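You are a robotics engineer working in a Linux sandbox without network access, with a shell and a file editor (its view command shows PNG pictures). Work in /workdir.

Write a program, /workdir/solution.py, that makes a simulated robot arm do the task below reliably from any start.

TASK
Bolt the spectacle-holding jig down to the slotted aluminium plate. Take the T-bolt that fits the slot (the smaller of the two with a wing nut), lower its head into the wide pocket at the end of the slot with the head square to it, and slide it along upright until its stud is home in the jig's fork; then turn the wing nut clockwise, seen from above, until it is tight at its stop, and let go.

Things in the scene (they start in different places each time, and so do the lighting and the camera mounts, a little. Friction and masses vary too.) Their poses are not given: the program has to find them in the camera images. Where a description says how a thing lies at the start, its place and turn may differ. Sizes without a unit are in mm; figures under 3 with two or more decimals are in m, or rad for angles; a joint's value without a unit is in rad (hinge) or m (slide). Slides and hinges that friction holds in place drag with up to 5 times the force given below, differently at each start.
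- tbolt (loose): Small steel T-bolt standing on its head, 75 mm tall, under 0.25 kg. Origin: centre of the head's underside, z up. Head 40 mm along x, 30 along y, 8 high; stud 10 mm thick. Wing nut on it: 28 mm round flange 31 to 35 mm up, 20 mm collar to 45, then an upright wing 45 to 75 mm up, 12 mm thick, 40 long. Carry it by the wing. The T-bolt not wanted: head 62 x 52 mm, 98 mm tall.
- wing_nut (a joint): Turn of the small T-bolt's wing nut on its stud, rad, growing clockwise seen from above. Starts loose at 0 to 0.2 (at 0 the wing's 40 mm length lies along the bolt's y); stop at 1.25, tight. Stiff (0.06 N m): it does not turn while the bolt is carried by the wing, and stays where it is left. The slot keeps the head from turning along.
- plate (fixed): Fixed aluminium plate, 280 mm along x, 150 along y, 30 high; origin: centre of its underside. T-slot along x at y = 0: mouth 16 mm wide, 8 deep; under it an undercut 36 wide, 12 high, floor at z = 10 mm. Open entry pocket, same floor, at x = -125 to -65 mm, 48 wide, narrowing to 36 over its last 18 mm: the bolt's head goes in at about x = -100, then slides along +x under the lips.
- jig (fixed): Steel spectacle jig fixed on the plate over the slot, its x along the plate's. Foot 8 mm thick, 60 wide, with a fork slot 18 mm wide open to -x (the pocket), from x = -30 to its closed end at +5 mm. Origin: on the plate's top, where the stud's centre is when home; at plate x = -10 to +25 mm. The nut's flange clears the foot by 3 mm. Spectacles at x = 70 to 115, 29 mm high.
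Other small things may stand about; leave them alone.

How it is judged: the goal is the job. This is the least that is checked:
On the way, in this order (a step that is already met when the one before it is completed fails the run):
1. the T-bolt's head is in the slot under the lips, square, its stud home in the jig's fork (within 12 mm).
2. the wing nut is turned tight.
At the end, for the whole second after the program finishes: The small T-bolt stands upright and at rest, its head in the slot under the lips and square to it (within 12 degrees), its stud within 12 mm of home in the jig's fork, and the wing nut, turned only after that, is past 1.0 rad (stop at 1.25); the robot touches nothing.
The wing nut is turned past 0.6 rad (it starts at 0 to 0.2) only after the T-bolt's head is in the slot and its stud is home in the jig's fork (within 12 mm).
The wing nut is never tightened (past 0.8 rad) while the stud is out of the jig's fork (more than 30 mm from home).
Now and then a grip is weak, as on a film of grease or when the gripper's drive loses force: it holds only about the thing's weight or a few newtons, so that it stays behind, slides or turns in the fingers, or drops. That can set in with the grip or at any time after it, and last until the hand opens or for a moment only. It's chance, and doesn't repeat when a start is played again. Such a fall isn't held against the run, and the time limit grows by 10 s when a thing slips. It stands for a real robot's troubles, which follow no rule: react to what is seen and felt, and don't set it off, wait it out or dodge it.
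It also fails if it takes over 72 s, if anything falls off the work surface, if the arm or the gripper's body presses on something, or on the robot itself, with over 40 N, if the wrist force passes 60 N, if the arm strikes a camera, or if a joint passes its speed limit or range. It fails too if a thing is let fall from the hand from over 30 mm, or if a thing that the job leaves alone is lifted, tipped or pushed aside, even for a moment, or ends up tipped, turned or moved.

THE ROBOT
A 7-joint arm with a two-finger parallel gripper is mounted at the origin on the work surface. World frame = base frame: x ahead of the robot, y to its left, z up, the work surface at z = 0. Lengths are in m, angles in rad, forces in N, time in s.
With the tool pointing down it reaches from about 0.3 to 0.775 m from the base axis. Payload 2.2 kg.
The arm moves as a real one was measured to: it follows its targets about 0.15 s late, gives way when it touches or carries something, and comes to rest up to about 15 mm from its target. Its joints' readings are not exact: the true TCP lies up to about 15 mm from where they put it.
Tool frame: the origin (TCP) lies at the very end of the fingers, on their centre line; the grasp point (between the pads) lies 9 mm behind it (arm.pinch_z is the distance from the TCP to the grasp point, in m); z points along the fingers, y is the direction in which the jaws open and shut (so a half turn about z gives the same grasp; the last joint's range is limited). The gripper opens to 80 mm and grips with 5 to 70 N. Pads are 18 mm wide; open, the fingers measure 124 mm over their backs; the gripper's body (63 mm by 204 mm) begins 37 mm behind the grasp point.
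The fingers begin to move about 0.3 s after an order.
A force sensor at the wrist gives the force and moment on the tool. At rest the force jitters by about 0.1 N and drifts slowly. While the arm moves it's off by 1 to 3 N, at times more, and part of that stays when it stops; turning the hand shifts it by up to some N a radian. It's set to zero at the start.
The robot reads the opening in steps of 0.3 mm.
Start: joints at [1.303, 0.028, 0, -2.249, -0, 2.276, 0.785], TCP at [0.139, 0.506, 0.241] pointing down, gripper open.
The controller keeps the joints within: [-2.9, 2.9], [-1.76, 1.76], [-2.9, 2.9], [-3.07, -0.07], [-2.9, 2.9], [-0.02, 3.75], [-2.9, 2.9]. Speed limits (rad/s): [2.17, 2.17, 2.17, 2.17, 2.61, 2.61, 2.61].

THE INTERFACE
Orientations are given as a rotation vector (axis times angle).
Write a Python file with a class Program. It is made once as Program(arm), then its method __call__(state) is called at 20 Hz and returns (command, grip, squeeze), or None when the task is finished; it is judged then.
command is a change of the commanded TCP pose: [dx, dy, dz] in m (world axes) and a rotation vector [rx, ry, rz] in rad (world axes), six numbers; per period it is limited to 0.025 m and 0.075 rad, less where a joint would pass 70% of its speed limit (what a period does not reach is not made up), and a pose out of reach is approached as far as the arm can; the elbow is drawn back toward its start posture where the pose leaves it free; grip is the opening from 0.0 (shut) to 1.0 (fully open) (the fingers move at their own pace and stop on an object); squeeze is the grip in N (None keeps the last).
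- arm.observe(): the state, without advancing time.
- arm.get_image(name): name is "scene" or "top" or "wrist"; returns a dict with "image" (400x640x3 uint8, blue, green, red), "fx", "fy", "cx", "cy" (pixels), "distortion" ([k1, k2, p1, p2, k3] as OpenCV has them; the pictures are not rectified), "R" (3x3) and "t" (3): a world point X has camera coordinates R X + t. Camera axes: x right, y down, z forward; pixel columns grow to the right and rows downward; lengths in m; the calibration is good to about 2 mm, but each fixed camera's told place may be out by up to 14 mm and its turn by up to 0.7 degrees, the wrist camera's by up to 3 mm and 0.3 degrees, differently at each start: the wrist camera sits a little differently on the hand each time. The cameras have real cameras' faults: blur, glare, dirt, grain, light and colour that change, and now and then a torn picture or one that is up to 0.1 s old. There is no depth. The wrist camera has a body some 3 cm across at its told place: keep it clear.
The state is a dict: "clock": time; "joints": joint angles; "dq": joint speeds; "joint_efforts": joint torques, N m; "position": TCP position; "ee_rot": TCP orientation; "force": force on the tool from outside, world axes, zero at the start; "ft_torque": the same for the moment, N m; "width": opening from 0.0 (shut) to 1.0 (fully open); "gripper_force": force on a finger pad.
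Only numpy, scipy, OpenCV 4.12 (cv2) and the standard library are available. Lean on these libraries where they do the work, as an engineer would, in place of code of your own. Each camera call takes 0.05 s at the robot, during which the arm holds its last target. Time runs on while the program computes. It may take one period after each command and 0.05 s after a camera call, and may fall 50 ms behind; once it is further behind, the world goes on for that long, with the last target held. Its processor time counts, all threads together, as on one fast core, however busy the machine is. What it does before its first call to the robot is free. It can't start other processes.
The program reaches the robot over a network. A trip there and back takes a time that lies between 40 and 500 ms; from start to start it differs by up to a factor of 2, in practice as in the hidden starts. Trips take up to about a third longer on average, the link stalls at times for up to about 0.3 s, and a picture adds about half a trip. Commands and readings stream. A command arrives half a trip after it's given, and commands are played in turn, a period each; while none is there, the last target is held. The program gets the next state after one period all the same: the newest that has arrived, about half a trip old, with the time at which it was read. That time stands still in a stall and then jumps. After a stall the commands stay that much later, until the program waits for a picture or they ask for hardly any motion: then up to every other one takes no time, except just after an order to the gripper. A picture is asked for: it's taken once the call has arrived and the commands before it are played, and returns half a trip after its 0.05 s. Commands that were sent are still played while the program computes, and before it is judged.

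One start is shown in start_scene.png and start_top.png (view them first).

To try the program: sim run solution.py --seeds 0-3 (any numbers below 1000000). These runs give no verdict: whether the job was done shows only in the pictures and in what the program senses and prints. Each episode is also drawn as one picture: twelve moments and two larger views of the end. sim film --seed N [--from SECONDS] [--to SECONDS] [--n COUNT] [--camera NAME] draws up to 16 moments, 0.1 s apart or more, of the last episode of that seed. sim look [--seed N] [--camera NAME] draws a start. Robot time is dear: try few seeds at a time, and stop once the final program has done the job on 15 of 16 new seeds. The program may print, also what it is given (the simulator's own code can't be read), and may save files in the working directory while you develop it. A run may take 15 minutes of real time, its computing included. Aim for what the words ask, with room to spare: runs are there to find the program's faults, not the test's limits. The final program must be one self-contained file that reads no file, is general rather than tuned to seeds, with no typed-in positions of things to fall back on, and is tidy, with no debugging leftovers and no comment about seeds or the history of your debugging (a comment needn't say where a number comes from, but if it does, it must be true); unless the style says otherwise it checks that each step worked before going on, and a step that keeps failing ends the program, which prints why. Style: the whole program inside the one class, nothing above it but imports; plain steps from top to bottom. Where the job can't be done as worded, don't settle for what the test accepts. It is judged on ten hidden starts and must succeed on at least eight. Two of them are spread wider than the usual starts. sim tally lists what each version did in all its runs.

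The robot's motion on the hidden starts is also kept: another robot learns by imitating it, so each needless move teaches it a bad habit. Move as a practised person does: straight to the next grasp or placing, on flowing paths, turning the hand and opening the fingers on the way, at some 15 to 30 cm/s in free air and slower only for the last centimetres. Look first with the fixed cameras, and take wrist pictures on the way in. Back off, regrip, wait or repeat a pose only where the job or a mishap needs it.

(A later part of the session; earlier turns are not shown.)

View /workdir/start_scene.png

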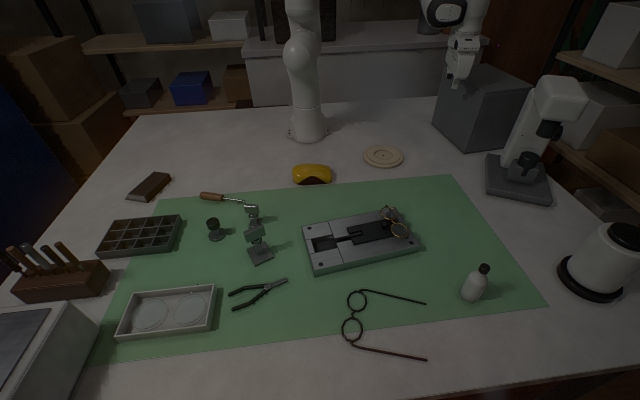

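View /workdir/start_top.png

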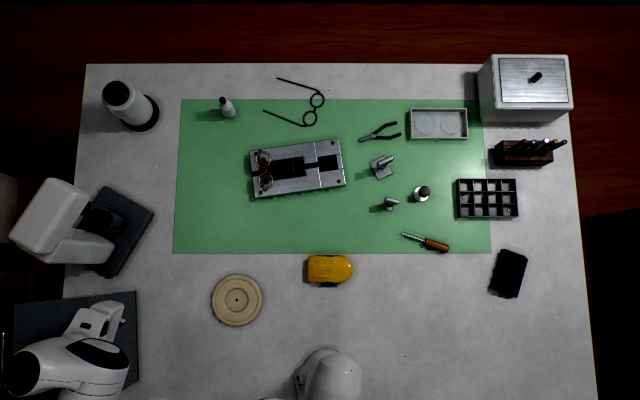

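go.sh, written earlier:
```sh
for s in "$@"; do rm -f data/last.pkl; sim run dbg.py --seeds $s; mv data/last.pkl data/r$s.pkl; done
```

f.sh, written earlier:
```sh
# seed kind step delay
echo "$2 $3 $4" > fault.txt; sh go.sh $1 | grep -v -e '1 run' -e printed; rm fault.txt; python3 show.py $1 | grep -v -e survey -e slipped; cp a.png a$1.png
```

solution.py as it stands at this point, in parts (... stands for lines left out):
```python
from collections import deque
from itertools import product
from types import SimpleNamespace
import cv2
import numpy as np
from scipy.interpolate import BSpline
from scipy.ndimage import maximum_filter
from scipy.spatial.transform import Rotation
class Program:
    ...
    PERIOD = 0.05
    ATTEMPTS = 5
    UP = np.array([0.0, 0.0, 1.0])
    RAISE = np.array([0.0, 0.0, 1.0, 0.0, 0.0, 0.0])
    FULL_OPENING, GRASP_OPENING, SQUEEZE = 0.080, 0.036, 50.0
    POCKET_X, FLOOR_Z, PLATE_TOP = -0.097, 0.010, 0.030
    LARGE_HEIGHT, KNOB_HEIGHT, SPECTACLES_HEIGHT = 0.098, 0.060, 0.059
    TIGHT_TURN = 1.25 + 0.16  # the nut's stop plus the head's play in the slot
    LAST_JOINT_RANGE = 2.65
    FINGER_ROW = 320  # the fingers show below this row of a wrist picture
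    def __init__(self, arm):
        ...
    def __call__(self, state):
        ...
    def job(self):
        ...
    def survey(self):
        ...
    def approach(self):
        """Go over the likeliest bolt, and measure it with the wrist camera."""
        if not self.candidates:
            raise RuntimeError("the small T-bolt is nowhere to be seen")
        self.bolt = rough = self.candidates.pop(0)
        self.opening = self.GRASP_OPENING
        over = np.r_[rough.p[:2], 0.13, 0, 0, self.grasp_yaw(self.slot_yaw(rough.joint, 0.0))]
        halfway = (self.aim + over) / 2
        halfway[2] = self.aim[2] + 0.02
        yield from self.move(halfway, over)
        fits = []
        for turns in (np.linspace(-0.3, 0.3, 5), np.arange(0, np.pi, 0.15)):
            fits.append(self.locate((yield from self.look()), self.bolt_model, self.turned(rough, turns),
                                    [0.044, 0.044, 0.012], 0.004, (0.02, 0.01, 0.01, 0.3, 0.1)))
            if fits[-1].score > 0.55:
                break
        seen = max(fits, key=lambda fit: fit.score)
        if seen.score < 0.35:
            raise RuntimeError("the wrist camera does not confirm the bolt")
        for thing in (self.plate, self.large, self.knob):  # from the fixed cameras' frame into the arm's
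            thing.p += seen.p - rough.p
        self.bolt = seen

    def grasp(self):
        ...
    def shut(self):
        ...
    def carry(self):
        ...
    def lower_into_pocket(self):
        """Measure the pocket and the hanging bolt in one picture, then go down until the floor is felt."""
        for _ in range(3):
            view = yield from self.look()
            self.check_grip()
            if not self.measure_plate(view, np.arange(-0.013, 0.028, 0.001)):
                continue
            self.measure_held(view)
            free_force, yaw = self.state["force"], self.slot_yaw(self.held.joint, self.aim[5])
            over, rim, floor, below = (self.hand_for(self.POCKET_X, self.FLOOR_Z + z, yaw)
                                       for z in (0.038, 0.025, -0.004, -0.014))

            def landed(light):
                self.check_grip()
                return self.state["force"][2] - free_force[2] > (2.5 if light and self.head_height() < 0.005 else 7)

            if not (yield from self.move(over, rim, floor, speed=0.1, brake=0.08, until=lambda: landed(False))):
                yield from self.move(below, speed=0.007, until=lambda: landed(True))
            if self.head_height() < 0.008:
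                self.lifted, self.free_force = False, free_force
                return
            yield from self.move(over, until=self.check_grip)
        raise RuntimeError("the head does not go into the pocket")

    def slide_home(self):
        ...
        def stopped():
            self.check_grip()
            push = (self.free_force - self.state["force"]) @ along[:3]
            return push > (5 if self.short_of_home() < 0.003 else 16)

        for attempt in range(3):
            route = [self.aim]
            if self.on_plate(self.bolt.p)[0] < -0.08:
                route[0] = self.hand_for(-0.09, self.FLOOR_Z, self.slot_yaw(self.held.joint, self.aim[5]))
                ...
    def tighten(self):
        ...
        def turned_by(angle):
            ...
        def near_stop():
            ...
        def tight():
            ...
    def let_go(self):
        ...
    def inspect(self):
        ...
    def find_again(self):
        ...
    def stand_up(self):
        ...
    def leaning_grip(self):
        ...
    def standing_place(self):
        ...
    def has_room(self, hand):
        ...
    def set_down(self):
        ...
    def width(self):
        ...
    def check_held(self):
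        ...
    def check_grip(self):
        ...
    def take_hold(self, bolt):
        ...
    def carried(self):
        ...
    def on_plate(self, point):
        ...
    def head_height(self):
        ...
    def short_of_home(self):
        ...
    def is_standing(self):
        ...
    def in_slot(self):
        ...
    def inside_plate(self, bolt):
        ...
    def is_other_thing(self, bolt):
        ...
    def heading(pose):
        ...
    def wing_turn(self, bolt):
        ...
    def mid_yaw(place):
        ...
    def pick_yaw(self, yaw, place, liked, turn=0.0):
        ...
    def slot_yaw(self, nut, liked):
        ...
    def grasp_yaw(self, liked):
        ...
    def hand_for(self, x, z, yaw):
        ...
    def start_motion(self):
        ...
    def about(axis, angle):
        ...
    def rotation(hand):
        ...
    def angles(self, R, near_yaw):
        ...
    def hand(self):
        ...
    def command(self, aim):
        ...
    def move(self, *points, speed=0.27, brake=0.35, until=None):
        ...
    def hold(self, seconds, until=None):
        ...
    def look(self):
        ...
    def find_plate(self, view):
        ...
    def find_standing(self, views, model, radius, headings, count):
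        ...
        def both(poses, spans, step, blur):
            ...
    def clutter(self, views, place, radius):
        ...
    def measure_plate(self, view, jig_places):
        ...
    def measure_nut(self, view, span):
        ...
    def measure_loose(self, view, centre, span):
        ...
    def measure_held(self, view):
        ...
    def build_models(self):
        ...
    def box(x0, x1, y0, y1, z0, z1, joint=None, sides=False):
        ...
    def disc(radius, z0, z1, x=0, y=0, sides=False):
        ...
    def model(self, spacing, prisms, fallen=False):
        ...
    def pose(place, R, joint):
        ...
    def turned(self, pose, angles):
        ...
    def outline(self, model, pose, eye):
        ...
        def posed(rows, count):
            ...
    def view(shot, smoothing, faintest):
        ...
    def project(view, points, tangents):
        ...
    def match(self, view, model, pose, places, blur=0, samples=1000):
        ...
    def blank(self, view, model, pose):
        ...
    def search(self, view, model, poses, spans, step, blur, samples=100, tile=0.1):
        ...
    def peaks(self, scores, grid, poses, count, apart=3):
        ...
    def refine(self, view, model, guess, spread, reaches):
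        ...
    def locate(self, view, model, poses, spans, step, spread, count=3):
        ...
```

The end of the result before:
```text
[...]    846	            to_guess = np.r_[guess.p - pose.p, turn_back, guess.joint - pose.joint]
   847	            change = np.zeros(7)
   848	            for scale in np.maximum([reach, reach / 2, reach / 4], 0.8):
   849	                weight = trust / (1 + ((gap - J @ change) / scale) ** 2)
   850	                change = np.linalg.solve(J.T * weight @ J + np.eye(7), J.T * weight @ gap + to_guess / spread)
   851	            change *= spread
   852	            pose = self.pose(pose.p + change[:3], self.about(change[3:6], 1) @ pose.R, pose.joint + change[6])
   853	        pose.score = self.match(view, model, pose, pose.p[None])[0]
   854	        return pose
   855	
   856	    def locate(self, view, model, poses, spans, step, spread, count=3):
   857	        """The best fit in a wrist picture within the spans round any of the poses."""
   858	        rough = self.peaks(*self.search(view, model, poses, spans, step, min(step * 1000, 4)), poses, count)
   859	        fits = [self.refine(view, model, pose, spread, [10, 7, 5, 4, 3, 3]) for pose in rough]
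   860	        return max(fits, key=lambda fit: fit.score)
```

```bash
cd /workdir && sed -n 260,470p solution.py
```

```bash
cd /workdir && sed -n 470,660p solution.py; cat go.sh f.sh; cat dbg.py
```

```text
        self.lifted = False
        if self.aim[2] < self.plate.p[2] + 0.12:
            back = np.r_[-self.rotation(self.aim)[:, 2], 0, 0, 0]
            clear = self.aim + back * 0.03
            yield from self.move(clear, clear + self.RAISE * max(self.plate.p[2] + 0.135 - clear[2], 0.01))

    def inspect(self):
        """Check in a wrist picture that the bolt was left home and tight."""
        self.measure_nut((yield from self.look()), 0.016)
        if self.wing_turn(self.bolt) < self.TIGHT_TURN - 0.2 or self.short_of_home() > 0.009:
            raise RuntimeError("the bolt was not left home and tight")

    # ------------------------------------------------------------------ after a mishap

    def find_again(self):
        """Look for the bolt with the wrist camera, round where it was last felt."""
        if self.in_slot() and self.measure_nut((yield from self.look()), 0.04):
            return
        lost = self.bolt.p + 0.04 * self.bolt.R[:, 2]
        for height in (0.21, 0.29):
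            yaw = self.pick_yaw(self.aim[5], lost, self.aim[5])
            over = np.r_[lost[:2] + 0.03 * np.array([np.cos(yaw), np.sin(yaw)]), self.plate.p[2] + height, 0, 0, yaw]
            yield from self.move(np.r_[self.aim[:2], over[2], self.aim[3:]], over)
            if self.measure_loose((yield from self.look()), lost, 0.5 * height):
                return
        raise RuntimeError("the bolt is not to be seen where it was lost")

    def stand_up(self):
        """Take the fallen bolt by its wing with the hand leaning, and stand it on the plate beside the slot."""
        grip = self.leaning_grip()
        back = np.r_[-self.rotation(grip)[:, 2], 0, 0, 0]
        ready = grip + 0.06 * back
        yield from self.move(np.r_[ready[:2], self.aim[2], ready[3:]], ready + 0.04 * self.RAISE, ready)
        yield from self.hold(0.4)
        seen = self.locate((yield from self.look()), self.fallen_model, [self.bolt], [0.012] * 3, 0.003,
                           (0.005, 0.005, 0.05, 0.05, 0.02))
        if seen.score > 0.35:
            grip[:3] += seen.p - self.bolt.p + 0.062 * (seen.R - self.bolt.R)[:, 2]
            self.bolt = seen
        free_force = self.state["force"]
        if (yield from self.move(grip + 0.04 * back, grip, speed=0.04, brake=0.05,
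                                 until=lambda: np.linalg.norm(self.state["force"] - free_force) > 12)):
            raise RuntimeError("the hand met something on its way to the fallen bolt")
        yield from self.hold(2.0, lambda: np.abs(self.hand() - grip)[:3].max() < 0.002)
        yield from self.shut()
        self.take_hold(self.bolt)
        self.check_held()
        stand = self.standing_place()
        self.lifted = True
        high = self.plate.p[2] + 0.19
        route = [np.r_[grip[:2], high, grip[3:]], np.r_[stand[:2], high, stand[3:]],
                 stand + 0.06 * self.RAISE, stand + 0.015 * self.RAISE]
        yield from self.move(*route, speed=0.2, brake=0.2, until=self.check_held)
        yield from self.let_go()
        yield from self.find_again()
        if not self.is_standing():
            raise RuntimeError("the bolt did not stay standing")

    def leaning_grip(self):
        """A grip across the fallen wing's more level side, leaning as far toward its tip as there is room for."""
        axis, wing = self.bolt.R[:, 2], self.bolt.R @ self.about(self.UP, -self.bolt.joint)
        flat = abs(wing[2, 0]) > abs(wing[2, 1])
        jaws = wing[:, int(flat)]
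        steepest = self.UP - jaws * jaws[2]
        steepest /= np.linalg.norm(steepest)
        jaws = jaws * np.sign(np.cross(steepest, axis) @ jaws)
        pads = self.bolt.p + 0.062 * axis + 0.005 * flat * self.UP
        self.opening = 0.068 if flat else self.GRASP_OPENING + 0.006
        leans = np.minimum([0.65, 0.5, 0.35, 0.15, 0], np.arccos(steepest @ axis))
        rolls = [0] if flat else [0, 0.2, -0.2, 0.35, -0.35]
        options = product(leans, rolls, [0, 0.2, -0.2, 0.4, -0.4], [1, -1])
        for lean, roll, twist, side in sorted(options, key=lambda o: abs(o[1]) + abs(o[2]) - 2 * o[0]):
            forward = -self.about(jaws, lean) @ steepest
            R = np.c_[np.cross(side * jaws, forward), side * jaws, forward]
            R = self.about(steepest, twist) @ self.about(np.cross(jaws, steepest), roll) @ R
            grip = np.r_[pads + self.arm.pinch_z * R[:, 2], self.angles(R, self.mid_yaw(pads))]
            if self.has_room(grip):
                return grip
        raise RuntimeError("there is no room to take the fallen bolt")

    def standing_place(self):
        """The hand pose, least turned from this one, that stands the held bolt on the plate's top."""
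        options = []
        for side in (-1, 1):
            place = self.plate.p + self.plate.R @ [-0.065, 0.048 * side, self.PLATE_TOP]
            for turn in np.arange(0, 2 * np.pi, 0.3):
                hand = np.r_[0, 0, 0, self.angles(self.about(self.UP, turn) @ self.held.R.T, self.mid_yaw(place))]
                hand[3:5] /= max(np.linalg.norm(hand[3:5]) / 1.1, 1)  # a small tilt is left to the bolt's weight
                hand[:3] = place - self.rotation(hand) @ self.held.p
                if self.has_room(hand):
                    options.append(hand)
        if not options:
            raise RuntimeError("there is no room to stand the bolt up")
        return min(options, key=lambda hand: np.linalg.norm((hand - self.aim) * [3, 3, 0, 1, 1, 1]))

    def has_room(self, hand):
        """Whether the arm can take this pose and keep clear of the plate and the other bolts."""
        R = self.rotation(hand)
        wrist = hand[:3] - 0.21 * R[:, 2]
        if not 0.33 < np.linalg.norm(wrist[:2]) < 0.77 or abs(self.mid_yaw(wrist) - hand[5]) > 2.5:
            return False
        blocks = [([-32, -102, -110], [32, 102, -46]),  # the gripper's body, mm in the tool frame
                  ([-50, -50, -260], [50, 50, -110]),  # the wrist
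                  ([69, -35, -107], [99, -5, -77])]  # the camera
        grids = [np.stack(np.meshgrid(*np.linspace(low, high, 9).T), -1).reshape(-1, 3) for low, high in blocks]
        points = hand[:3] + np.vstack(grids) @ R.T / 1e3
        x, y, z = self.on_plate(points).T
        plate_top = np.select([x > 0.05, x > -0.05], [self.SPECTACLES_HEIGHT, self.PLATE_TOP + 0.008], self.PLATE_TOP)
        tops = [((np.abs(x) < 0.15) & (np.abs(y) < 0.085)) * plate_top,
                (np.linalg.norm((points - self.large.p)[:, :2], axis=1) < 0.045) * self.LARGE_HEIGHT,
                (np.linalg.norm((points - self.knob.p)[:, :2], axis=1) < 0.033) * self.KNOB_HEIGHT]
        return np.all(z > np.max(tops, 0) + 0.005)

    def set_down(self):
        """Lower the held bolt until it rests on something."""
        yield from self.hold(0.5)
        free_force = self.state["force"]
        yield from self.move(self.aim - self.RAISE * (self.carried().p[2] - self.plate.p[2] + 0.01), speed=0.012,
                             until=lambda: self.state["force"][2] - free_force[2] > 3.5)

    # ------------------------------------------------------------------ the bolt, the hand and the plate

    def width(self):
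        return self.state["width"] * self.FULL_OPENING

    def check_held(self):
        """Follow the held bolt; fail if it has left the fingers."""
        if self.width() < 0.009:
            raise RuntimeError("the bolt is not between the fingers")
        self.bolt = self.carried()

    def check_grip(self):
        """Also fail if the wing has forced the fingers apart."""
        self.check_held()
        if self.width() > 0.016:
            raise RuntimeError("the fingers are not shut on the wing")

    def take_hold(self, bolt):
        """Note how the bolt sits in the hand; the jaws have drawn the wing square to themselves."""
        hand = self.hand()
        R = self.rotation(hand)
        p, held = R.T @ (bolt.p - hand[:3]), R.T @ bolt.R
        across = max((held @ self.about(self.UP, -bolt.joint)).T, key=lambda side: abs(side[1]))
        square = Rotation.align_vectors([[0, np.sign(across[1]), 0]], [across])[0].as_matrix()
        self.held = self.pose(p, square @ held, bolt.joint)

    def carried(self):
        hand = self.hand()
        R = self.rotation(hand)
        return self.pose(hand[:3] + R @ self.held.p, R @ self.held.R, self.held.joint)

    def on_plate(self, point):
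        return (point - self.plate.p) @ self.plate.R

    def head_height(self):
        return self.on_plate(self.carried().p)[2] - self.FLOOR_Z

    def short_of_home(self):
        return self.plate.joint - self.on_plate(self.bolt.p)[0]

    def is_standing(self):
        return self.bolt.R[2, 2] > 0.97

    def in_slot(self):
        x, y, z = self.on_plate(self.bolt.p)
        square = x > -0.075 or abs(self.wing_turn(self.bolt) - self.bolt.joint) < 0.3
        return -0.115 < x < 0.04 and abs(y) < 0.012 and z < self.FLOOR_Z + 0.007 and square and self.is_standing()

    def inside_plate(self, bolt):
        """Whether a fitted pose has the head under the slot's floor or the wing under the plate's top."""
        head_and_wing = np.abs(self.on_plate(bolt.p + np.outer([0, 0.06], bolt.R[:, 2])))
        solid = [[0.14, 0.075, self.FLOOR_Z - 0.003], [0.14, 0.075, self.PLATE_TOP + 0.004]]
        return np.all(head_and_wing < solid, axis=1).any()

    def is_other_thing(self, bolt):
        on_plate = np.all(np.abs(self.on_plate(bolt.p)[:2]) < [0.145, 0.08])
        return on_plate or any(np.linalg.norm(thing.p - bolt.p) < 0.04 and thing.score > bolt.score
                               for thing in (self.large, self.knob))

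    @staticmethod
    def heading(pose):
        return np.arctan2(pose.R[1, 0], pose.R[0, 0])

    def wing_turn(self, bolt):
        """The wing's clockwise turn from lying square across the slot."""
        return (self.heading(self.plate) - self.heading(bolt) + bolt.joint + 0.8) % np.pi - 0.8

    @staticmethod
    def mid_yaw(place):
        """The hand's yaw over this place with the last joint in mid range."""
        return np.arctan2(place[1], place[0]) + np.pi / 4

    def pick_yaw(self, yaw, place, liked, turn=0.0):
        """Of the yaws half a turn apart, the one nearest the liked one that leaves the last joint room to turn."""
        options = yaw + np.pi * np.arange(-3, 4)
        last_joint = self.mid_yaw(place) - options
        excess = np.maximum(np.maximum(-last_joint, last_joint + turn) - self.LAST_JOINT_RANGE, 0)
        return options[np.argmin(100 * excess + np.abs(options - liked))]

    def slot_yaw(self, nut, liked):
        """The hand's yaw with the head square to the slot."""
        yaw = self.heading(self.plate) + np.pi / 2 - nut
        return self.pick_yaw(yaw, self.plate.p, liked, self.TIGHT_TURN + 0.05 - nut)

    def grasp_yaw(self, liked):
        """The hand's yaw with the jaws square to the wing."""
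        turn = self.TIGHT_TURN + 0.05 - self.wing_turn(self.bolt) if self.in_slot() else 0.0
        return self.pick_yaw(self.heading(self.bolt) + np.pi / 2 - self.bolt.joint, self.bolt.p, liked, turn)

    def hand_for(self, x, z, yaw):
        """The hand pose near this yaw that holds the bolt upright and square at (x, 0, z) of the plate."""
```

```text
        """The hand pose near this yaw that holds the bolt upright and square at (x, 0, z) of the plate."""
        both = [self.angles(self.plate.R @ self.about(self.UP, half) @ self.held.R.T, yaw) for half in (0, np.pi)]
        angles = min(both, key=lambda option: abs(option[2] - yaw))
        place = self.plate.p + self.plate.R @ [x, 0, z]
        return np.r_[place - self.rotation(np.r_[0, 0, 0, angles]) @ self.held.p, angles]

    # ------------------------------------------------------------------ motion

    def start_motion(self):
        self.aim = np.zeros(6)
        self.aim = self.sent = self.hand()
        self.bias, self.rising = np.zeros(6), 0.0
        self.recent = deque([self.aim], 18)
        self.clock = self.state["clock"]

    @staticmethod
    def about(axis, angle):
        return Rotation.from_rotvec(axis * angle).as_matrix()

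    @staticmethod
    def rotation(hand):
        return (Rotation.from_rotvec([hand[3], hand[4], 0]) * Rotation.from_euler("xz", [np.pi, hand[5]])).as_matrix()

    def angles(self, R, near_yaw):
        lean = Rotation.align_vectors([R[:, 2]], [-self.UP])[0]
        x = lean.inv().apply(R[:, 0])
        return np.r_[lean.as_rotvec()[:2], np.unwrap([near_yaw, np.arctan2(x[1], x[0])])[1]]

    def hand(self):
        R = Rotation.from_rotvec(self.state["ee_rot"]).as_matrix()
        return np.r_[self.state["position"], self.angles(R, self.aim[5])]

    def command(self, aim):
        """One period's command. A bias cancels the arm's sag in free air, and yields to the load in contact."""
        rise, self.aim = aim[2] - self.aim[2], aim
        self.recent.append(aim)
        elapsed, self.clock = min(self.state["clock"] - self.clock, 0.1), self.state["clock"]
        if self.free_force is None:
            hand = self.hand()  # readings are late, so only what lies outside the recent aims counts as sag
            sag = hand - np.clip(hand, np.min(self.recent, 0), np.max(self.recent, 0))
            sag *= np.ptp(self.recent, axis=0)[:3].max() < 0.13
            self.rising = np.clip(self.rising + rise / 0.02, -1, 1)
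            limit = np.repeat([0.02, 0.08], 3)
            self.bias = np.clip(self.bias - elapsed * np.clip(sag, -0.4 * limit, 0.4 * limit), -limit, limit)
        else:
            load = self.state["force"] - self.free_force - 3.5 * self.UP
            self.bias[:3] -= 0.6 * elapsed * self.on_plate(self.bolt.p)[1] * self.plate.R[:, 1]
            self.bias[:3] += 0.0007 * elapsed * (load - np.clip(load, [-2.5, -2.5, -1.5], [2.5, 2.5, 1.5]))
        target = aim + self.bias
        outward = aim[:2] / np.linalg.norm(aim[:2])
        target[:2] -= 0.0045 * self.rising * outward  # a rising hand drifts outward, a sinking one inward
        turn = Rotation.from_matrix(self.rotation(target) @ self.rotation(self.sent).T).as_rotvec()
        shift, self.sent = target[:3] - self.sent[:3], target
        return np.r_[shift, turn]

    def move(self, *points, speed=0.27, brake=0.35, until=None):
        """Follow a smooth curve past the points to the last; True if `until` cut it short."""
        points = np.array([self.aim, *points])
        degree = min(2, len(points) - 1)
        knots = np.r_[[0] * degree, np.linspace(0, 1, len(points) - degree + 1), [1] * degree]
        path = BSpline(knots, points, degree)(np.linspace(0, 1, 200))
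        legs = np.diff(path, axis=0) * [1, 1, 1, 0.22, 0.22, 0.22]
        lengths = np.linalg.norm(legs, axis=1) + 1e-9
        way = np.r_[0, np.cumsum(lengths)]
        bend = np.linalg.norm(np.diff(legs / lengths[:, None], axis=0), axis=1) / lengths[1:]
        squared = np.r_[speed ** 2, np.minimum(speed ** 2, 0.8 / (bend + 1e-9)), 0]
        squared = np.minimum.accumulate((squared + 2 * brake * way)[::-1])[::-1] - 2 * brake * way
        done = pace = 0.0
        while done < way[-1]:
            if until and until():
                return True
            pace = min(pace + 0.6 * self.PERIOD, np.sqrt(max(np.interp(done, way, squared), 1e-6)))
            done += pace * self.PERIOD
            yield self.command(np.array([np.interp(done, way, column) for column in path.T]))
        return False

    def hold(self, seconds, until=None):
        """Keep the aim; True if `until` came about in time."""
        for _ in range(round(seconds / self.PERIOD)):
            if until and until():
                return True
            yield self.command(self.aim)
        return False

    def look(self):
        """A wrist picture, once the arm has caught up with its aim."""
        yield from self.hold(0.2)
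        shot = self.arm.get_image("wrist")
        self.state = self.arm.observe()
        self.recent.extend([self.aim] * self.recent.maxlen)
        view = self.view(shot, 1.2, 0.012)
        if self.held is None:
            view.levelled[0][self.FINGER_ROW:] = 0
        return view

    # ------------------------------------------------------------------ finding things

    def find_plate(self, view):
        """Search the arm's reach for the plate in a fixed camera's picture."""
        turns = self.turned(self.pose([0.54, 0, 0], np.eye(3), 0.008), np.arange(0, 2 * np.pi, np.pi / 20))
        scores, grid = self.search(view, self.plate_model, turns, [0.24, 0.39, 0], 0.015, 2.5, tile=1)
        fits = []
        for rough in self.peaks(scores, grid, turns, 3):
            nudges = self.turned(rough, np.linspace(-0.08, 0.08, 5))
            near = self.peaks(*self.search(view, self.plate_model, nudges, [0.02, 0.02, 0], 0.004, 1), nudges, 1)[0]
            fits.append(self.refine(view, self.plate_model, near, (0.02, 1e-4, 1e-3, 0.2, 0.012), [4, 3, 2, 2]))
        return max(fits, key=lambda fit: fit.score)

    def find_standing(self, views, model, radius, headings, count):
        """The likeliest poses, best first, of a bolt standing within reach, by both fixed cameras."""
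        def both(poses, spans, step, blur):
            results = [self.search(view, model, poses, spans, step, blur, samples=50, tile=0.235) for view in views]
            return sum(s + maximum_filter(s, (1, 3, 3, 1)) for s, _ in results), results[0][1]

        turns = self.turned(self.pose([0.53, 0, 0], np.eye(3), 0.1), np.arange(headings) * np.pi / headings)
        found = []
        for rough in self.peaks(*both(turns, [0.23, 0.46, 0], 0.005, 0.8), turns, count, (2 * headings, 7, 7, 1)):
            nudges = self.turned(rough, np.arange(2 * headings) * np.pi / (2 * headings))
            near = self.peaks(*both(nudges, [0.01, 0.01, 0], 0.002, 0), nudges, 1)[0]
            fits = [self.refine(view, model, near, (0.004, 1e-4, 1e-3, 0.2, 0.03), [2, 1.5]) for view in views]
            near.score = np.mean([fit.score for fit in fits])
            found.append(near)
        return sorted(found, key=lambda pose: 0.5 * self.clutter(views, pose.p, radius) - pose.score)

    def clutter(self, views, place, radius):
        """How busy the pictures are on a ring round a place; a bolt stands free, a false match in a tray does not."""
        angle = np.linspace(0, 2 * np.pi, 60)
        circle = np.c_[np.cos(angle), np.sin(angle), 0 * angle]
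        ring = np.vstack([place + (radius + gap) * circle for gap in (0.007, 0.013, 0.019)])
        pixels = [self.project(view, ring, ring)[0][None].astype(np.float32) for view in views]
        return np.mean([np.linalg.norm(cv2.remap(view.levelled[0], at, None, cv2.INTER_LINEAR), axis=2)
                        for view, at in zip(views, pixels)])

    def measure_plate(self, view, jig_places):
        """Update the plate's pose and the jig's place from a wrist picture; False if the fit is poor."""
        spread = (0.02, 0.01, 0.015, 0.05, 0.0005)
        turns = self.turned(self.plate, [-0.04, 0, 0.04])
        plate = self.locate(view, self.plate_model, turns, [0.028, 0.028, 0.008], 0.004, spread)
        jigs = [self.pose(plate.p, plate.R, x) for x in jig_places]
        jig = max(jigs, key=lambda pose: self.match(view, self.plate_model, pose, pose.p[None], 1)[0])
        plate = self.refine(view, self.plate_model, jig, spread, [6, 5, 4, 3])
        if plate.score > 0.28:
            self.plate = plate
        return plate.score > 0.28

    def measure_nut(self, view, span):
        """Update the pose of the bolt in the slot, where only its nut shows; False if the fit is poor."""
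        x = self.on_plate(self.bolt.p)[0]
        self.measure_plate(view, [self.plate.joint])
        upright = self.pose(self.plate.p + self.plate.R @ [x, 0, self.FLOOR_Z], self.plate.R, self.bolt.joint)
        turns = self.turned(upright, np.arange(0, np.pi, 0.12))
        seen = self.locate(view, self.nut_model, turns, [span, span, 0], 0.004, (0.005, 0.001, 0.02, 0.2, 1e-4))
        good = seen.score > 0.42 and abs(self.on_plate(seen.p)[1]) < 0.012
        if good:
            self.bolt = seen
        return good

    def measure_loose(self, view, centre, span):
        """Update the pose of the bolt standing or lying near the centre, or leaning in the pocket; False if unseen."""
        x, y, _ = np.eye(3)
        table, pocket = self.plate.p[2], self.plate.p + self.POCKET_X * self.plate.R[:, 0]
        resting = [(np.eye(3), 0.0), (self.about(x, 1.46), 0.015), (self.about(y, 1.76), 0.021)]
        ways = [(R, table + height, False) for R, height in resting]
        if np.linalg.norm((centre - pocket)[:2]) < span + 0.06:
            self.measure_plate(view, [self.plate.joint])
            ways += [(R, table + self.PLATE_TOP + height, False) for R, height in resting]
            ways += [(self.about(axis, tilt), table + self.FLOOR_Z + 0.018 * np.sin(tilt), True)
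                     for axis, tilt in ((x, 0.0), (x, 0.45), (x, 0.93), (y, 0.4), (y, 0.8), (y, 1.15))]
            self.blank(view, self.plate_model, self.plate)
        for model, thing in ((self.large_model, self.large), (self.knob_model, self.knob)):
            turns = self.turned(thing, [-0.15, 0, 0.15])
            seen = self.locate(view, model, turns, [0.016, 0.016, 0], 0.004, (0.01, 0.005, 0.01, 0.2, 0.1), 1)
            self.blank(view, model, seen)
        fits = []
        for R, height, in_pocket in ways:
            turns = [self.about(self.UP, angle) @ R for angle in np.arange(0, 2 * np.pi, 0.17)]
            heads = [pocket if in_pocket else centre - 0.04 * turn[:, 2] for turn in turns]
            poses = [self.pose(np.r_[head[:2], height], turn, self.bolt.joint) for head, turn in zip(heads, turns)]
            model = self.bolt_model if R[2, 2] > 0.9 else self.fallen_model
            reach, tilt = (0.03, 0.15) if in_pocket else (span, 0.05)
            fit = self.locate(view, model, poses, [reach, reach, 0], 0.003, (0.01, 0.003, tilt, 0.2, 0.02), 5)
            if self.inside_plate(fit):
                fit.score = 0
            fits.append(fit)
            if fit.score > 0.58:
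                break
        seen = max(fits, key=lambda fit: fit.score)
        if seen.score > 0.44:
            self.bolt = seen
        return seen.score > 0.44

for s in "$@"; do rm -f data/last.pkl; sim run dbg.py --seeds $s; mv data/last.pkl data/r$s.pkl; done
# seed kind step delay
echo "$2 $3 $4" > fault.txt; sh go.sh $1 | grep -v -e '1 run' -e printed; rm fault.txt; python3 show.py $1 | grep -v -e survey -e slipped; cp a.png a$1.png
import sys, pickle, os, numpy as np, traceback
sys.path.insert(0,'/workdir')
from solution import Program as Base
np.set_printoptions(precision=4,suppress=True,linewidth=200)
class Arm:
    def __init__(s,a): s.a=a; s.shots=[]; s.pinch_z=a.pinch_z
    def observe(s): return s.a.observe()
    def get_image(s,n):
        r=s.a.get_image(n); s.shots.append((n,r,s.a.observe())); return r
class Program(Base):
    def __init__(s,arm):
        s.log=[];s.notes=[];super().__init__(Arm(arm))
    def note(s,*a):
        a=[x for x in a if not hasattr(x,'tensor')]
        s.notes.append((len(s.log),len(s.arm.shots)-1,pickle.loads(pickle.dumps(a))))
    def __call__(s,st):
        if not hasattr(s,'fault'):
            s.fault=open('fault.txt').read().split() if os.path.exists('fault.txt') else None; s.k=None; s.over=False
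        if s.fault and s.fault[0]=='drop' and s.k is not None and 0<=s.k-int(s.fault[2])<20 and st['width']>0.15:
            s.lost=getattr(s,'lost',0)+1;st=dict(st,width=0.1475 if s.lost<2 else 0.05,gripper_force=50.)
        try:
            r=super().__call__(st)
            if s.fault and r is not None and not s.over:
                g=s.steps.gi_yieldfrom
                if s.k is None and g is not None and g.__name__==s.fault[1]: s.k=0
                if s.k is not None:
                    s.k+=1;j=s.k-int(s.fault[2])
                    if s.fault[0]=='drop' and 0<=j<5: r=(r[0],0.2,r[2])
                    if s.fault[0]=='weak' and j>=0:
                        if r[1]>0: s.over=True
                        else: r=(r[0],r[1],5)
        except Exception: traceback.print_exc(file=sys.stdout); r=None
        s.log.append((st,s.aim.copy(),s.bias.copy(),s.hand(),s.opening))
        if r is None: pickle.dump((s.log,s.notes,s.arm.shots),open('data/last.pkl','wb'))
        return r
```

```bash
cd /workdir && cp solution.py before_yawfix.py && python3 - <<'E'
s=open('solution.py').read()
def rep(a,b):
    global s
    assert s.count(a)==1,a
    s=s.replace(a,b)
rep("""            free_force, yaw = self.state["force"], self.slot_yaw(self.held.joint, self.aim[5])
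            over, rim, floor, below = (self.hand_for(self.POCKET_X, self.FLOOR_Z + z, yaw)
""","""            free_force = self.state["force"]
            over, rim, floor, below = (self.hand_for(self.POCKET_X, self.FLOOR_Z + z, self.aim[5])
""")
rep("self.hand_for(-0.09, self.FLOOR_Z, self.slot_yaw(self.held.joint, self.aim[5]))","self.hand_for(-0.09, self.FLOOR_Z, self.aim[5])")
rep("self.grasp_yaw(self.slot_yaw(rough.joint, 0.0))]","self.grasp_yaw(self.slot_yaw(rough.joint, 0.0), doubt=0.25)]")
rep("""    def pick_yaw(self, yaw, place, liked, turn=0.0):""","""    def pick_yaw(self, yaw, place, liked, turn=0.0, doubt=0.0):""")
rep("np.maximum(-last_joint, last_joint + turn) - self.LAST_JOINT_RANGE, 0)","np.maximum(-last_joint, last_joint + turn) + doubt - self.LAST_JOINT_RANGE, 0)")
rep('''    def grasp_yaw(self, liked):
        """The hand's yaw with the jaws square to the wing."""''','''    def grasp_yaw(self, liked, doubt=0.0):
        """The hand's yaw with the jaws square to the wing, whose heading may be out by the doubt."""''')
rep("self.bolt.p, liked, turn)","self.bolt.p, liked, turn, doubt)")
open('solution.py','w').write(s)
E
awk 'length>120' solution.py; ls fault.txt 2>/dev/null; sim run solution.py --seeds 109
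```

```text
seed 109: ran (22.3 s, 1.23 s of it while the program computed)
  peaks (forces smoothed over 0.04 s; joint_speed as a share of its limit): {'wrist_N': 13.2, 'joint_speed': 0.37}
  printed:
    Done: the T-bolt is home and tight.
seed 109 drawn, picture: /workdir/pics/film_68_109.png
1 run
```

```bash
cd /workdir && sim run solution.py --seeds 200-207
```

View /workdir/pics/film_68_109.png

```text
seed 200: ran (24.88 s, 1.46 s of it while the program computed)
  peaks (forces smoothed over 0.04 s; joint_speed as a share of its limit): {'wrist_N': 11.42, 'joint_speed': 0.35}
  printed:
    Done: the T-bolt is home and tight.
seed 201: ran (24.89 s, 1.44 s of it while the program computed)
  peaks (forces smoothed over 0.04 s; joint_speed as a share of its limit): {'wrist_N': 18.52, 'joint_speed': 0.35}
  printed:
    Done: the T-bolt is home and tight.
seed 202: ran (24.39 s, 1.19 s of it while the program computed)
  peaks (forces smoothed over 0.04 s; joint_speed as a share of its limit): {'wrist_N': 18.36, 'joint_speed': 0.35}
  printed:
    Done: the T-bolt is home and tight.
seed 203: ran (22.07 s, 1.42 s of it while the program computed)
  peaks (forces smoothed over 0.04 s; joint_speed as a share of its limit): {'wrist_N': 17.3, 'joint_speed': 0.48}
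  printed:
    Done: the T-bolt is home and tight.
seed 204: ran (22.24 s, 1.32 s of it while the program computed)
  peaks (forces smoothed over 0.04 s; joint_speed as a share of its limit): {'wrist_N': 11.2, 'joint_speed': 0.36}
  printed:
    Done: the T-bolt is home and tight.
seed 205: ran (22.02 s, 1.17 s of it while the program computed)
  peaks (forces smoothed over 0.04 s; joint_speed as a share of its limit): {'wrist_N': 12.48, 'joint_speed': 0.51}
  printed:
    Done: the T-bolt is home and tight.
seed 206: ran (21.87 s, 1.29 s of it while the program computed)
  peaks (forces smoothed over 0.04 s; joint_speed as a share of its limit): {'wrist_N': 13.36, 'joint_speed': 0.44}
  printed:
    Done: the T-bolt is home and tight.
seed 207: ran (22.55 s, 1.48 s of it while the program computed)
  peaks (forces smoothed over 0.04 s; joint_speed as a share of its limit): {'wrist_N': 15.47, 'joint_speed': 0.37}
  printed:
    Done: the T-bolt is home and tight.
seed 200 drawn, picture: /workdir/pics/film_76_200.png
seed 201 drawn, picture: /workdir/pics/film_76_201.png
seed 202 drawn, picture: /workdir/pics/film_76_202.png
seed 203 drawn, picture: /workdir/pics/film_76_203.png
seed 204 drawn, picture: /workdir/pics/film_76_204.png
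seed 205 drawn, picture: /workdir/pics/film_76_205.png
seed 206 drawn, picture: /workdir/pics/film_76_206.png
seed 207 drawn, picture: /workdir/pics/film_76_207.png
8 run
```

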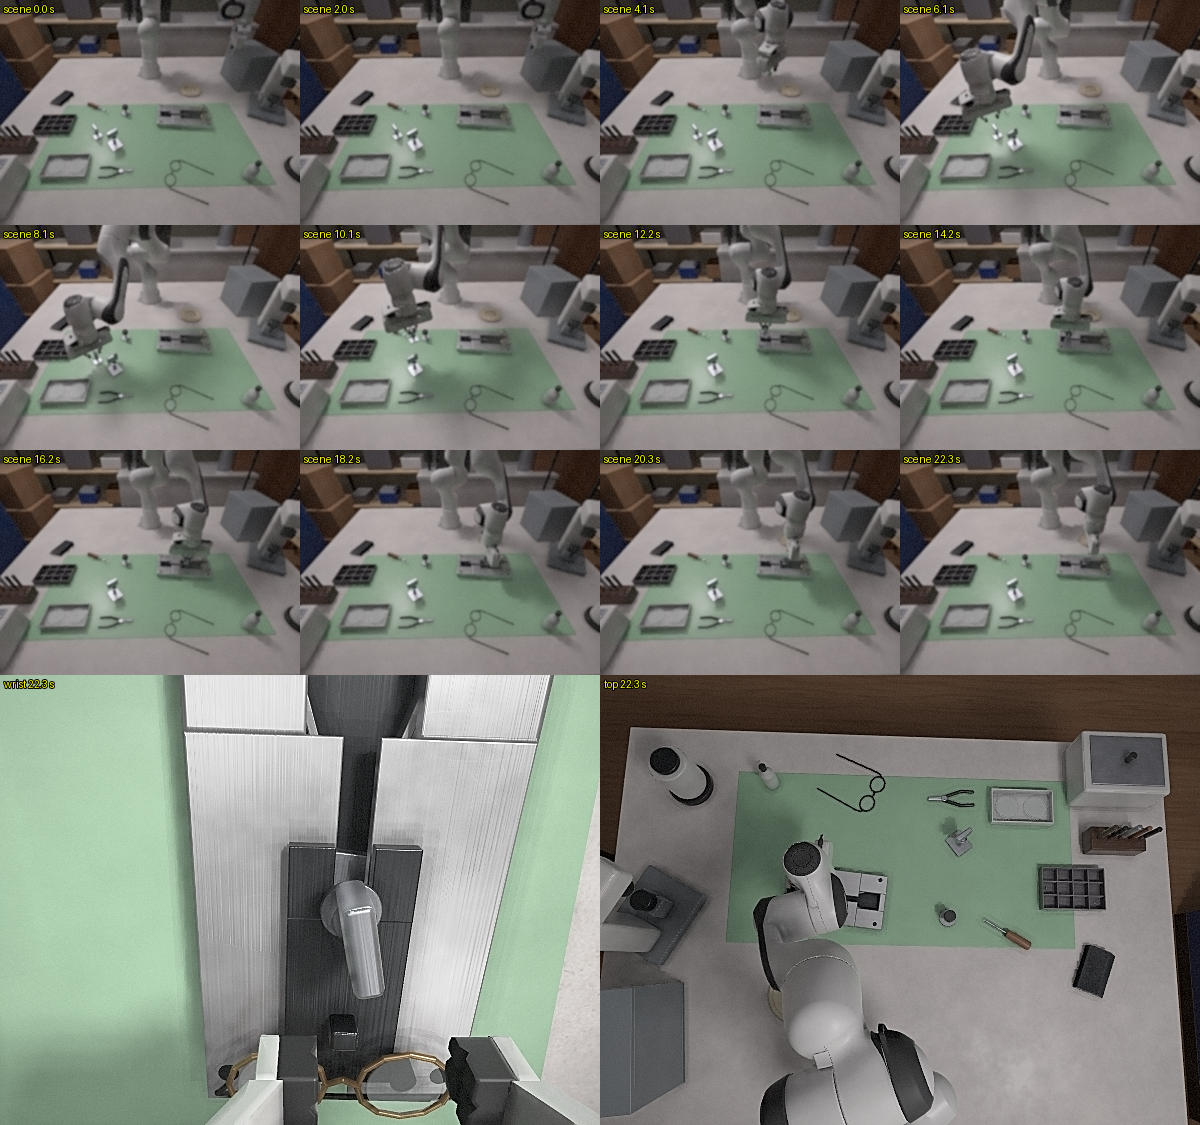

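```bash
cd /workdir && sim run solution.py --seeds 208-215 | grep -v drawn; python3 - <<'E'
import cv2,glob,numpy as np
ims=[cv2.imread(sorted(glob.glob(f'pics/film_*_{s}.png'))[-1]) for s in range(200,216)]
def mos(L,n): return np.vstack([np.hstack(L[i:i+n]) for i in range(0,len(L),n)])
cv2.imwrite('endw.png',mos([cv2.resize(i[675:1125,130:530],None,fx=.8,fy=.8,interpolation=cv2.INTER_AREA) for i in ims],4))
cv2.imwrite('endt.png',mos([cv2.resize(i[720:1020,680:1160],None,fx=.8,fy=.8,interpolation=cv2.INTER_AREA) for i in ims],4))
E
sim tally | tail -15
```

View /workdir/endw.png

View /workdir/endt.png

```text
seed 208: ran (23.75 s, 1.42 s of it while the program computed)
  peaks (forces smoothed over 0.04 s; joint_speed as a share of its limit): {'wrist_N': 9.64, 'joint_speed': 0.35}
  printed:
    Done: the T-bolt is home and tight.
seed 209: ran (21.99 s, 1.2 s of it while the program computed)
  peaks (forces smoothed over 0.04 s; joint_speed as a share of its limit): {'wrist_N': 14.11, 'joint_speed': 0.56}
  printed:
    Done: the T-bolt is home and tight.
seed 210: ran (22.25 s, 1.43 s of it while the program computed)
  peaks (forces smoothed over 0.04 s; joint_speed as a share of its limit): {'wrist_N': 18.69, 'joint_speed': 0.58}
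  printed:
    Done: the T-bolt is home and tight.
seed 211: ran (23.95 s, 1.32 s of it while the program computed)
  peaks (forces smoothed over 0.04 s; joint_speed as a share of its limit): {'wrist_N': 18.53, 'joint_speed': 0.35}
  printed:
    Done: the T-bolt is home and tight.
seed 212: ran (23.22 s, 1.41 s of it while the program computed)
  peaks (forces smoothed over 0.04 s; joint_speed as a share of its limit): {'wrist_N': 18.19, 'joint_speed': 0.49}
  printed:
    Done: the T-bolt is home and tight.
seed 213: ran (24.32 s, 1.08 s of it while the program computed)
  peaks (forces smoothed over 0.04 s; joint_speed as a share of its limit): {'wrist_N': 20.21, 'joint_speed': 0.35}
  printed:
    Done: the T-bolt is home and tight.
seed 214: ran (21.35 s, 1.33 s of it while the program computed)
  peaks (forces smoothed over 0.04 s; joint_speed as a share of its limit): {'wrist_N': 18.33, 'joint_speed': 0.35}
  printed:
    Done: the T-bolt is home and tight.
seed 215: ran (23.02 s, 1.09 s of it while the program computed)
  peaks (forces smoothed over 0.04 s; joint_speed as a share of its limit): {'wrist_N': 16.64, 'joint_speed': 0.35}
  printed:
    Done: the T-bolt is home and tight.
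8 run
version 1, probe.py: 1 runs, on seeds 0; peak wrist force 0 N, highest fall 0 mm, largest shift of a thing to be left alone 0 mm
version 2, probe.py: 16 runs, on seeds 0-15; peak wrist force 0 N, highest fall 0 mm, largest shift of a thing to be left alone 0 mm
version 3, survey.py: 1 runs, on seeds 3; peak wrist force 1 N, highest fall 0 mm, largest shift of a thing to be left alone 0 mm
version 4, dbg.py: 1 runs, on seeds 3; peak wrist force 20 N, highest fall 0 mm, largest shift of a thing to be left alone 0 mm
version 5, dbg.py: 19 runs, on seeds 0-2,4-18; peak wrist force 20 N, highest fall 0 mm, largest shift of a thing to be left alone 0 mm
version 6, dbg.py: 6 runs, on seeds 20-23; peak wrist force 14 N, highest fall 75 mm, largest shift of a thing to be left alone 0 mm
version 7, dbg.py: 7 runs, on seeds 10,14,20,22,24-26; peak wrist force 20 N, highest fall 75 mm, largest shift of a thing to be left alone 0 mm
version 8, solution.py: 16 runs, on seeds 100-115; peak wrist force 24 N, highest fall 0 mm, largest shift of a thing to be left alone 0 mm
version 9, solution.py as it stands: 17 runs, on seeds 109,200-215; peak wrist force 20 N, highest fall 0 mm, largest shift of a thing to be left alone 0 mm
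```

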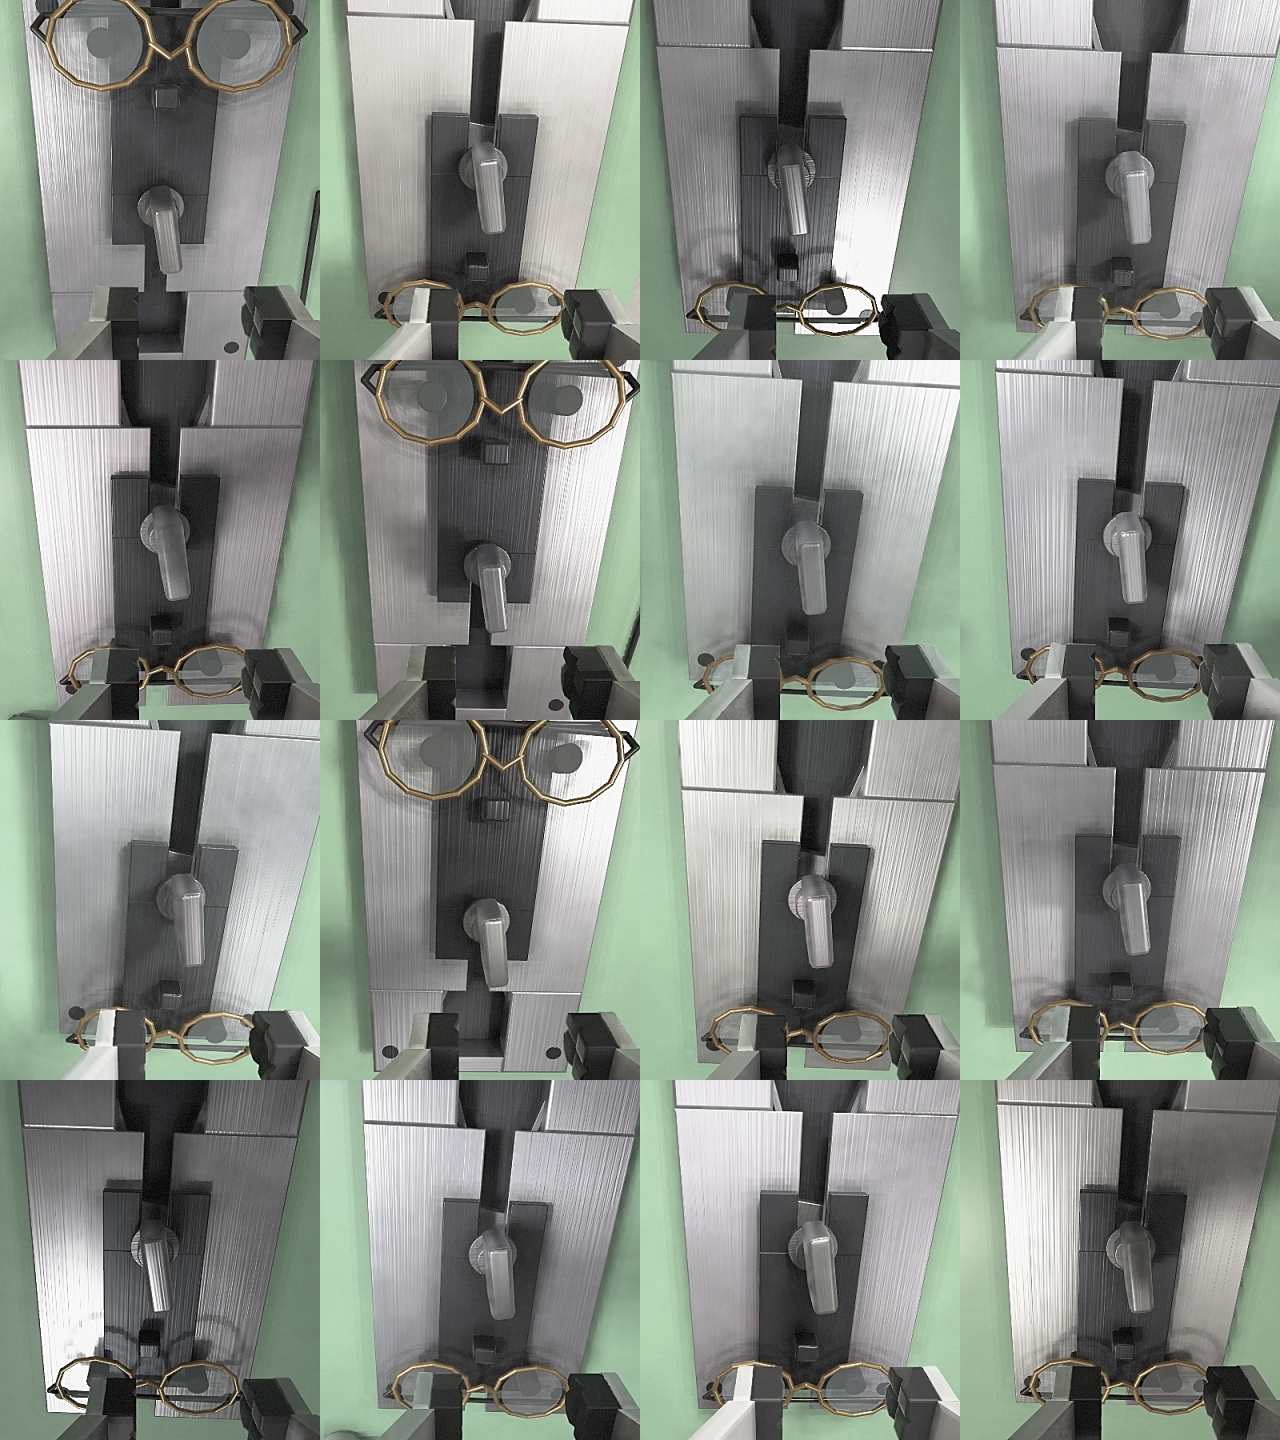

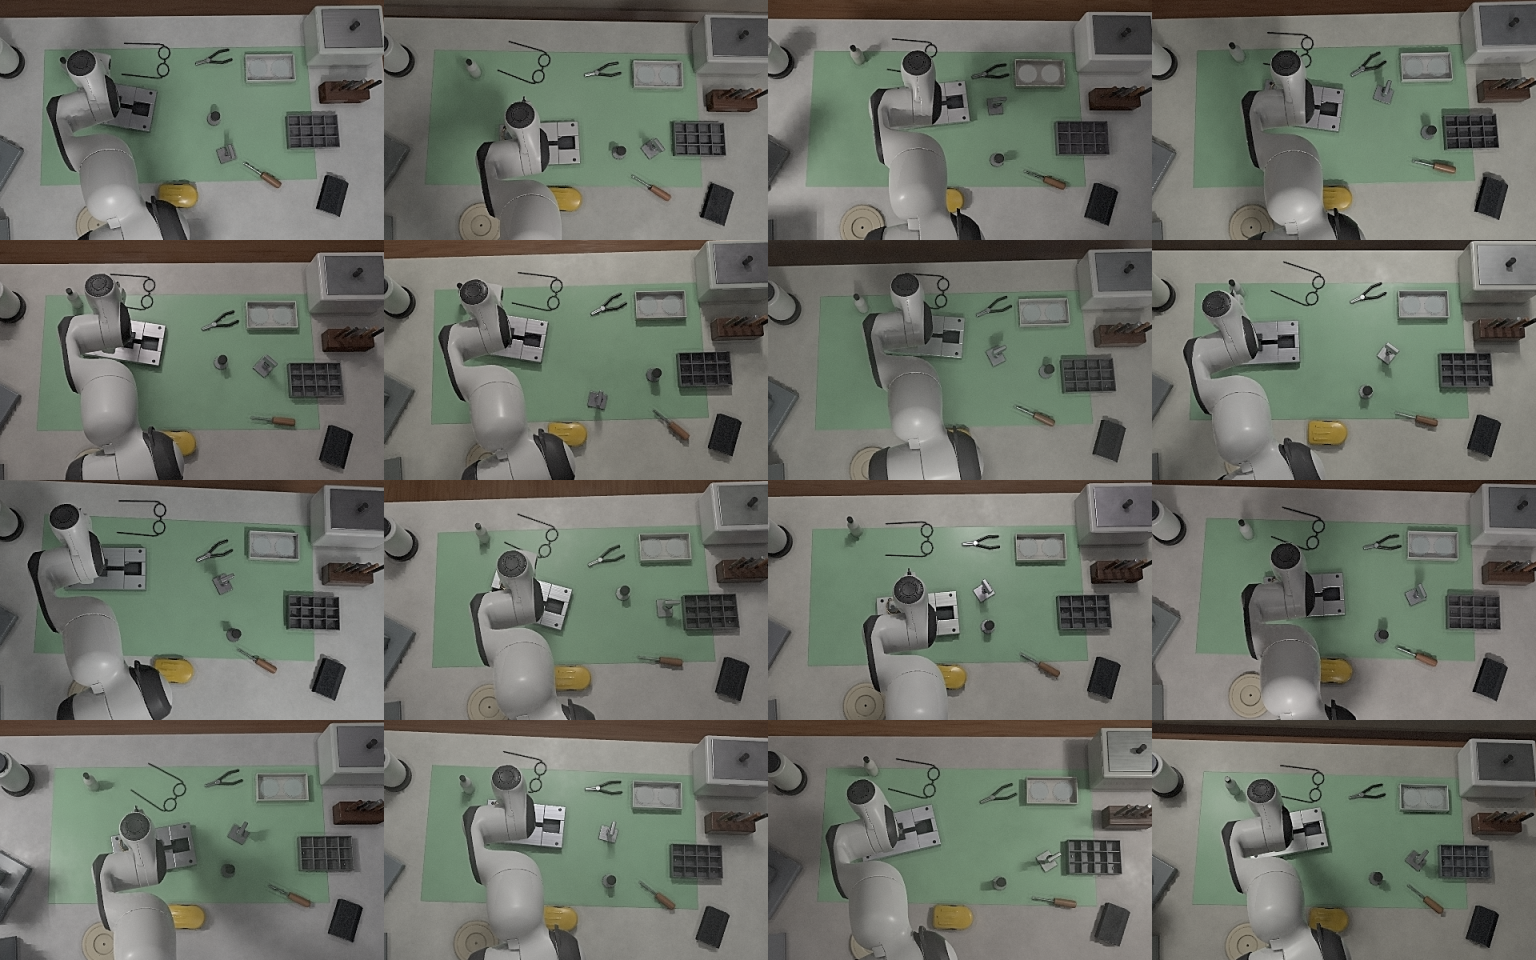

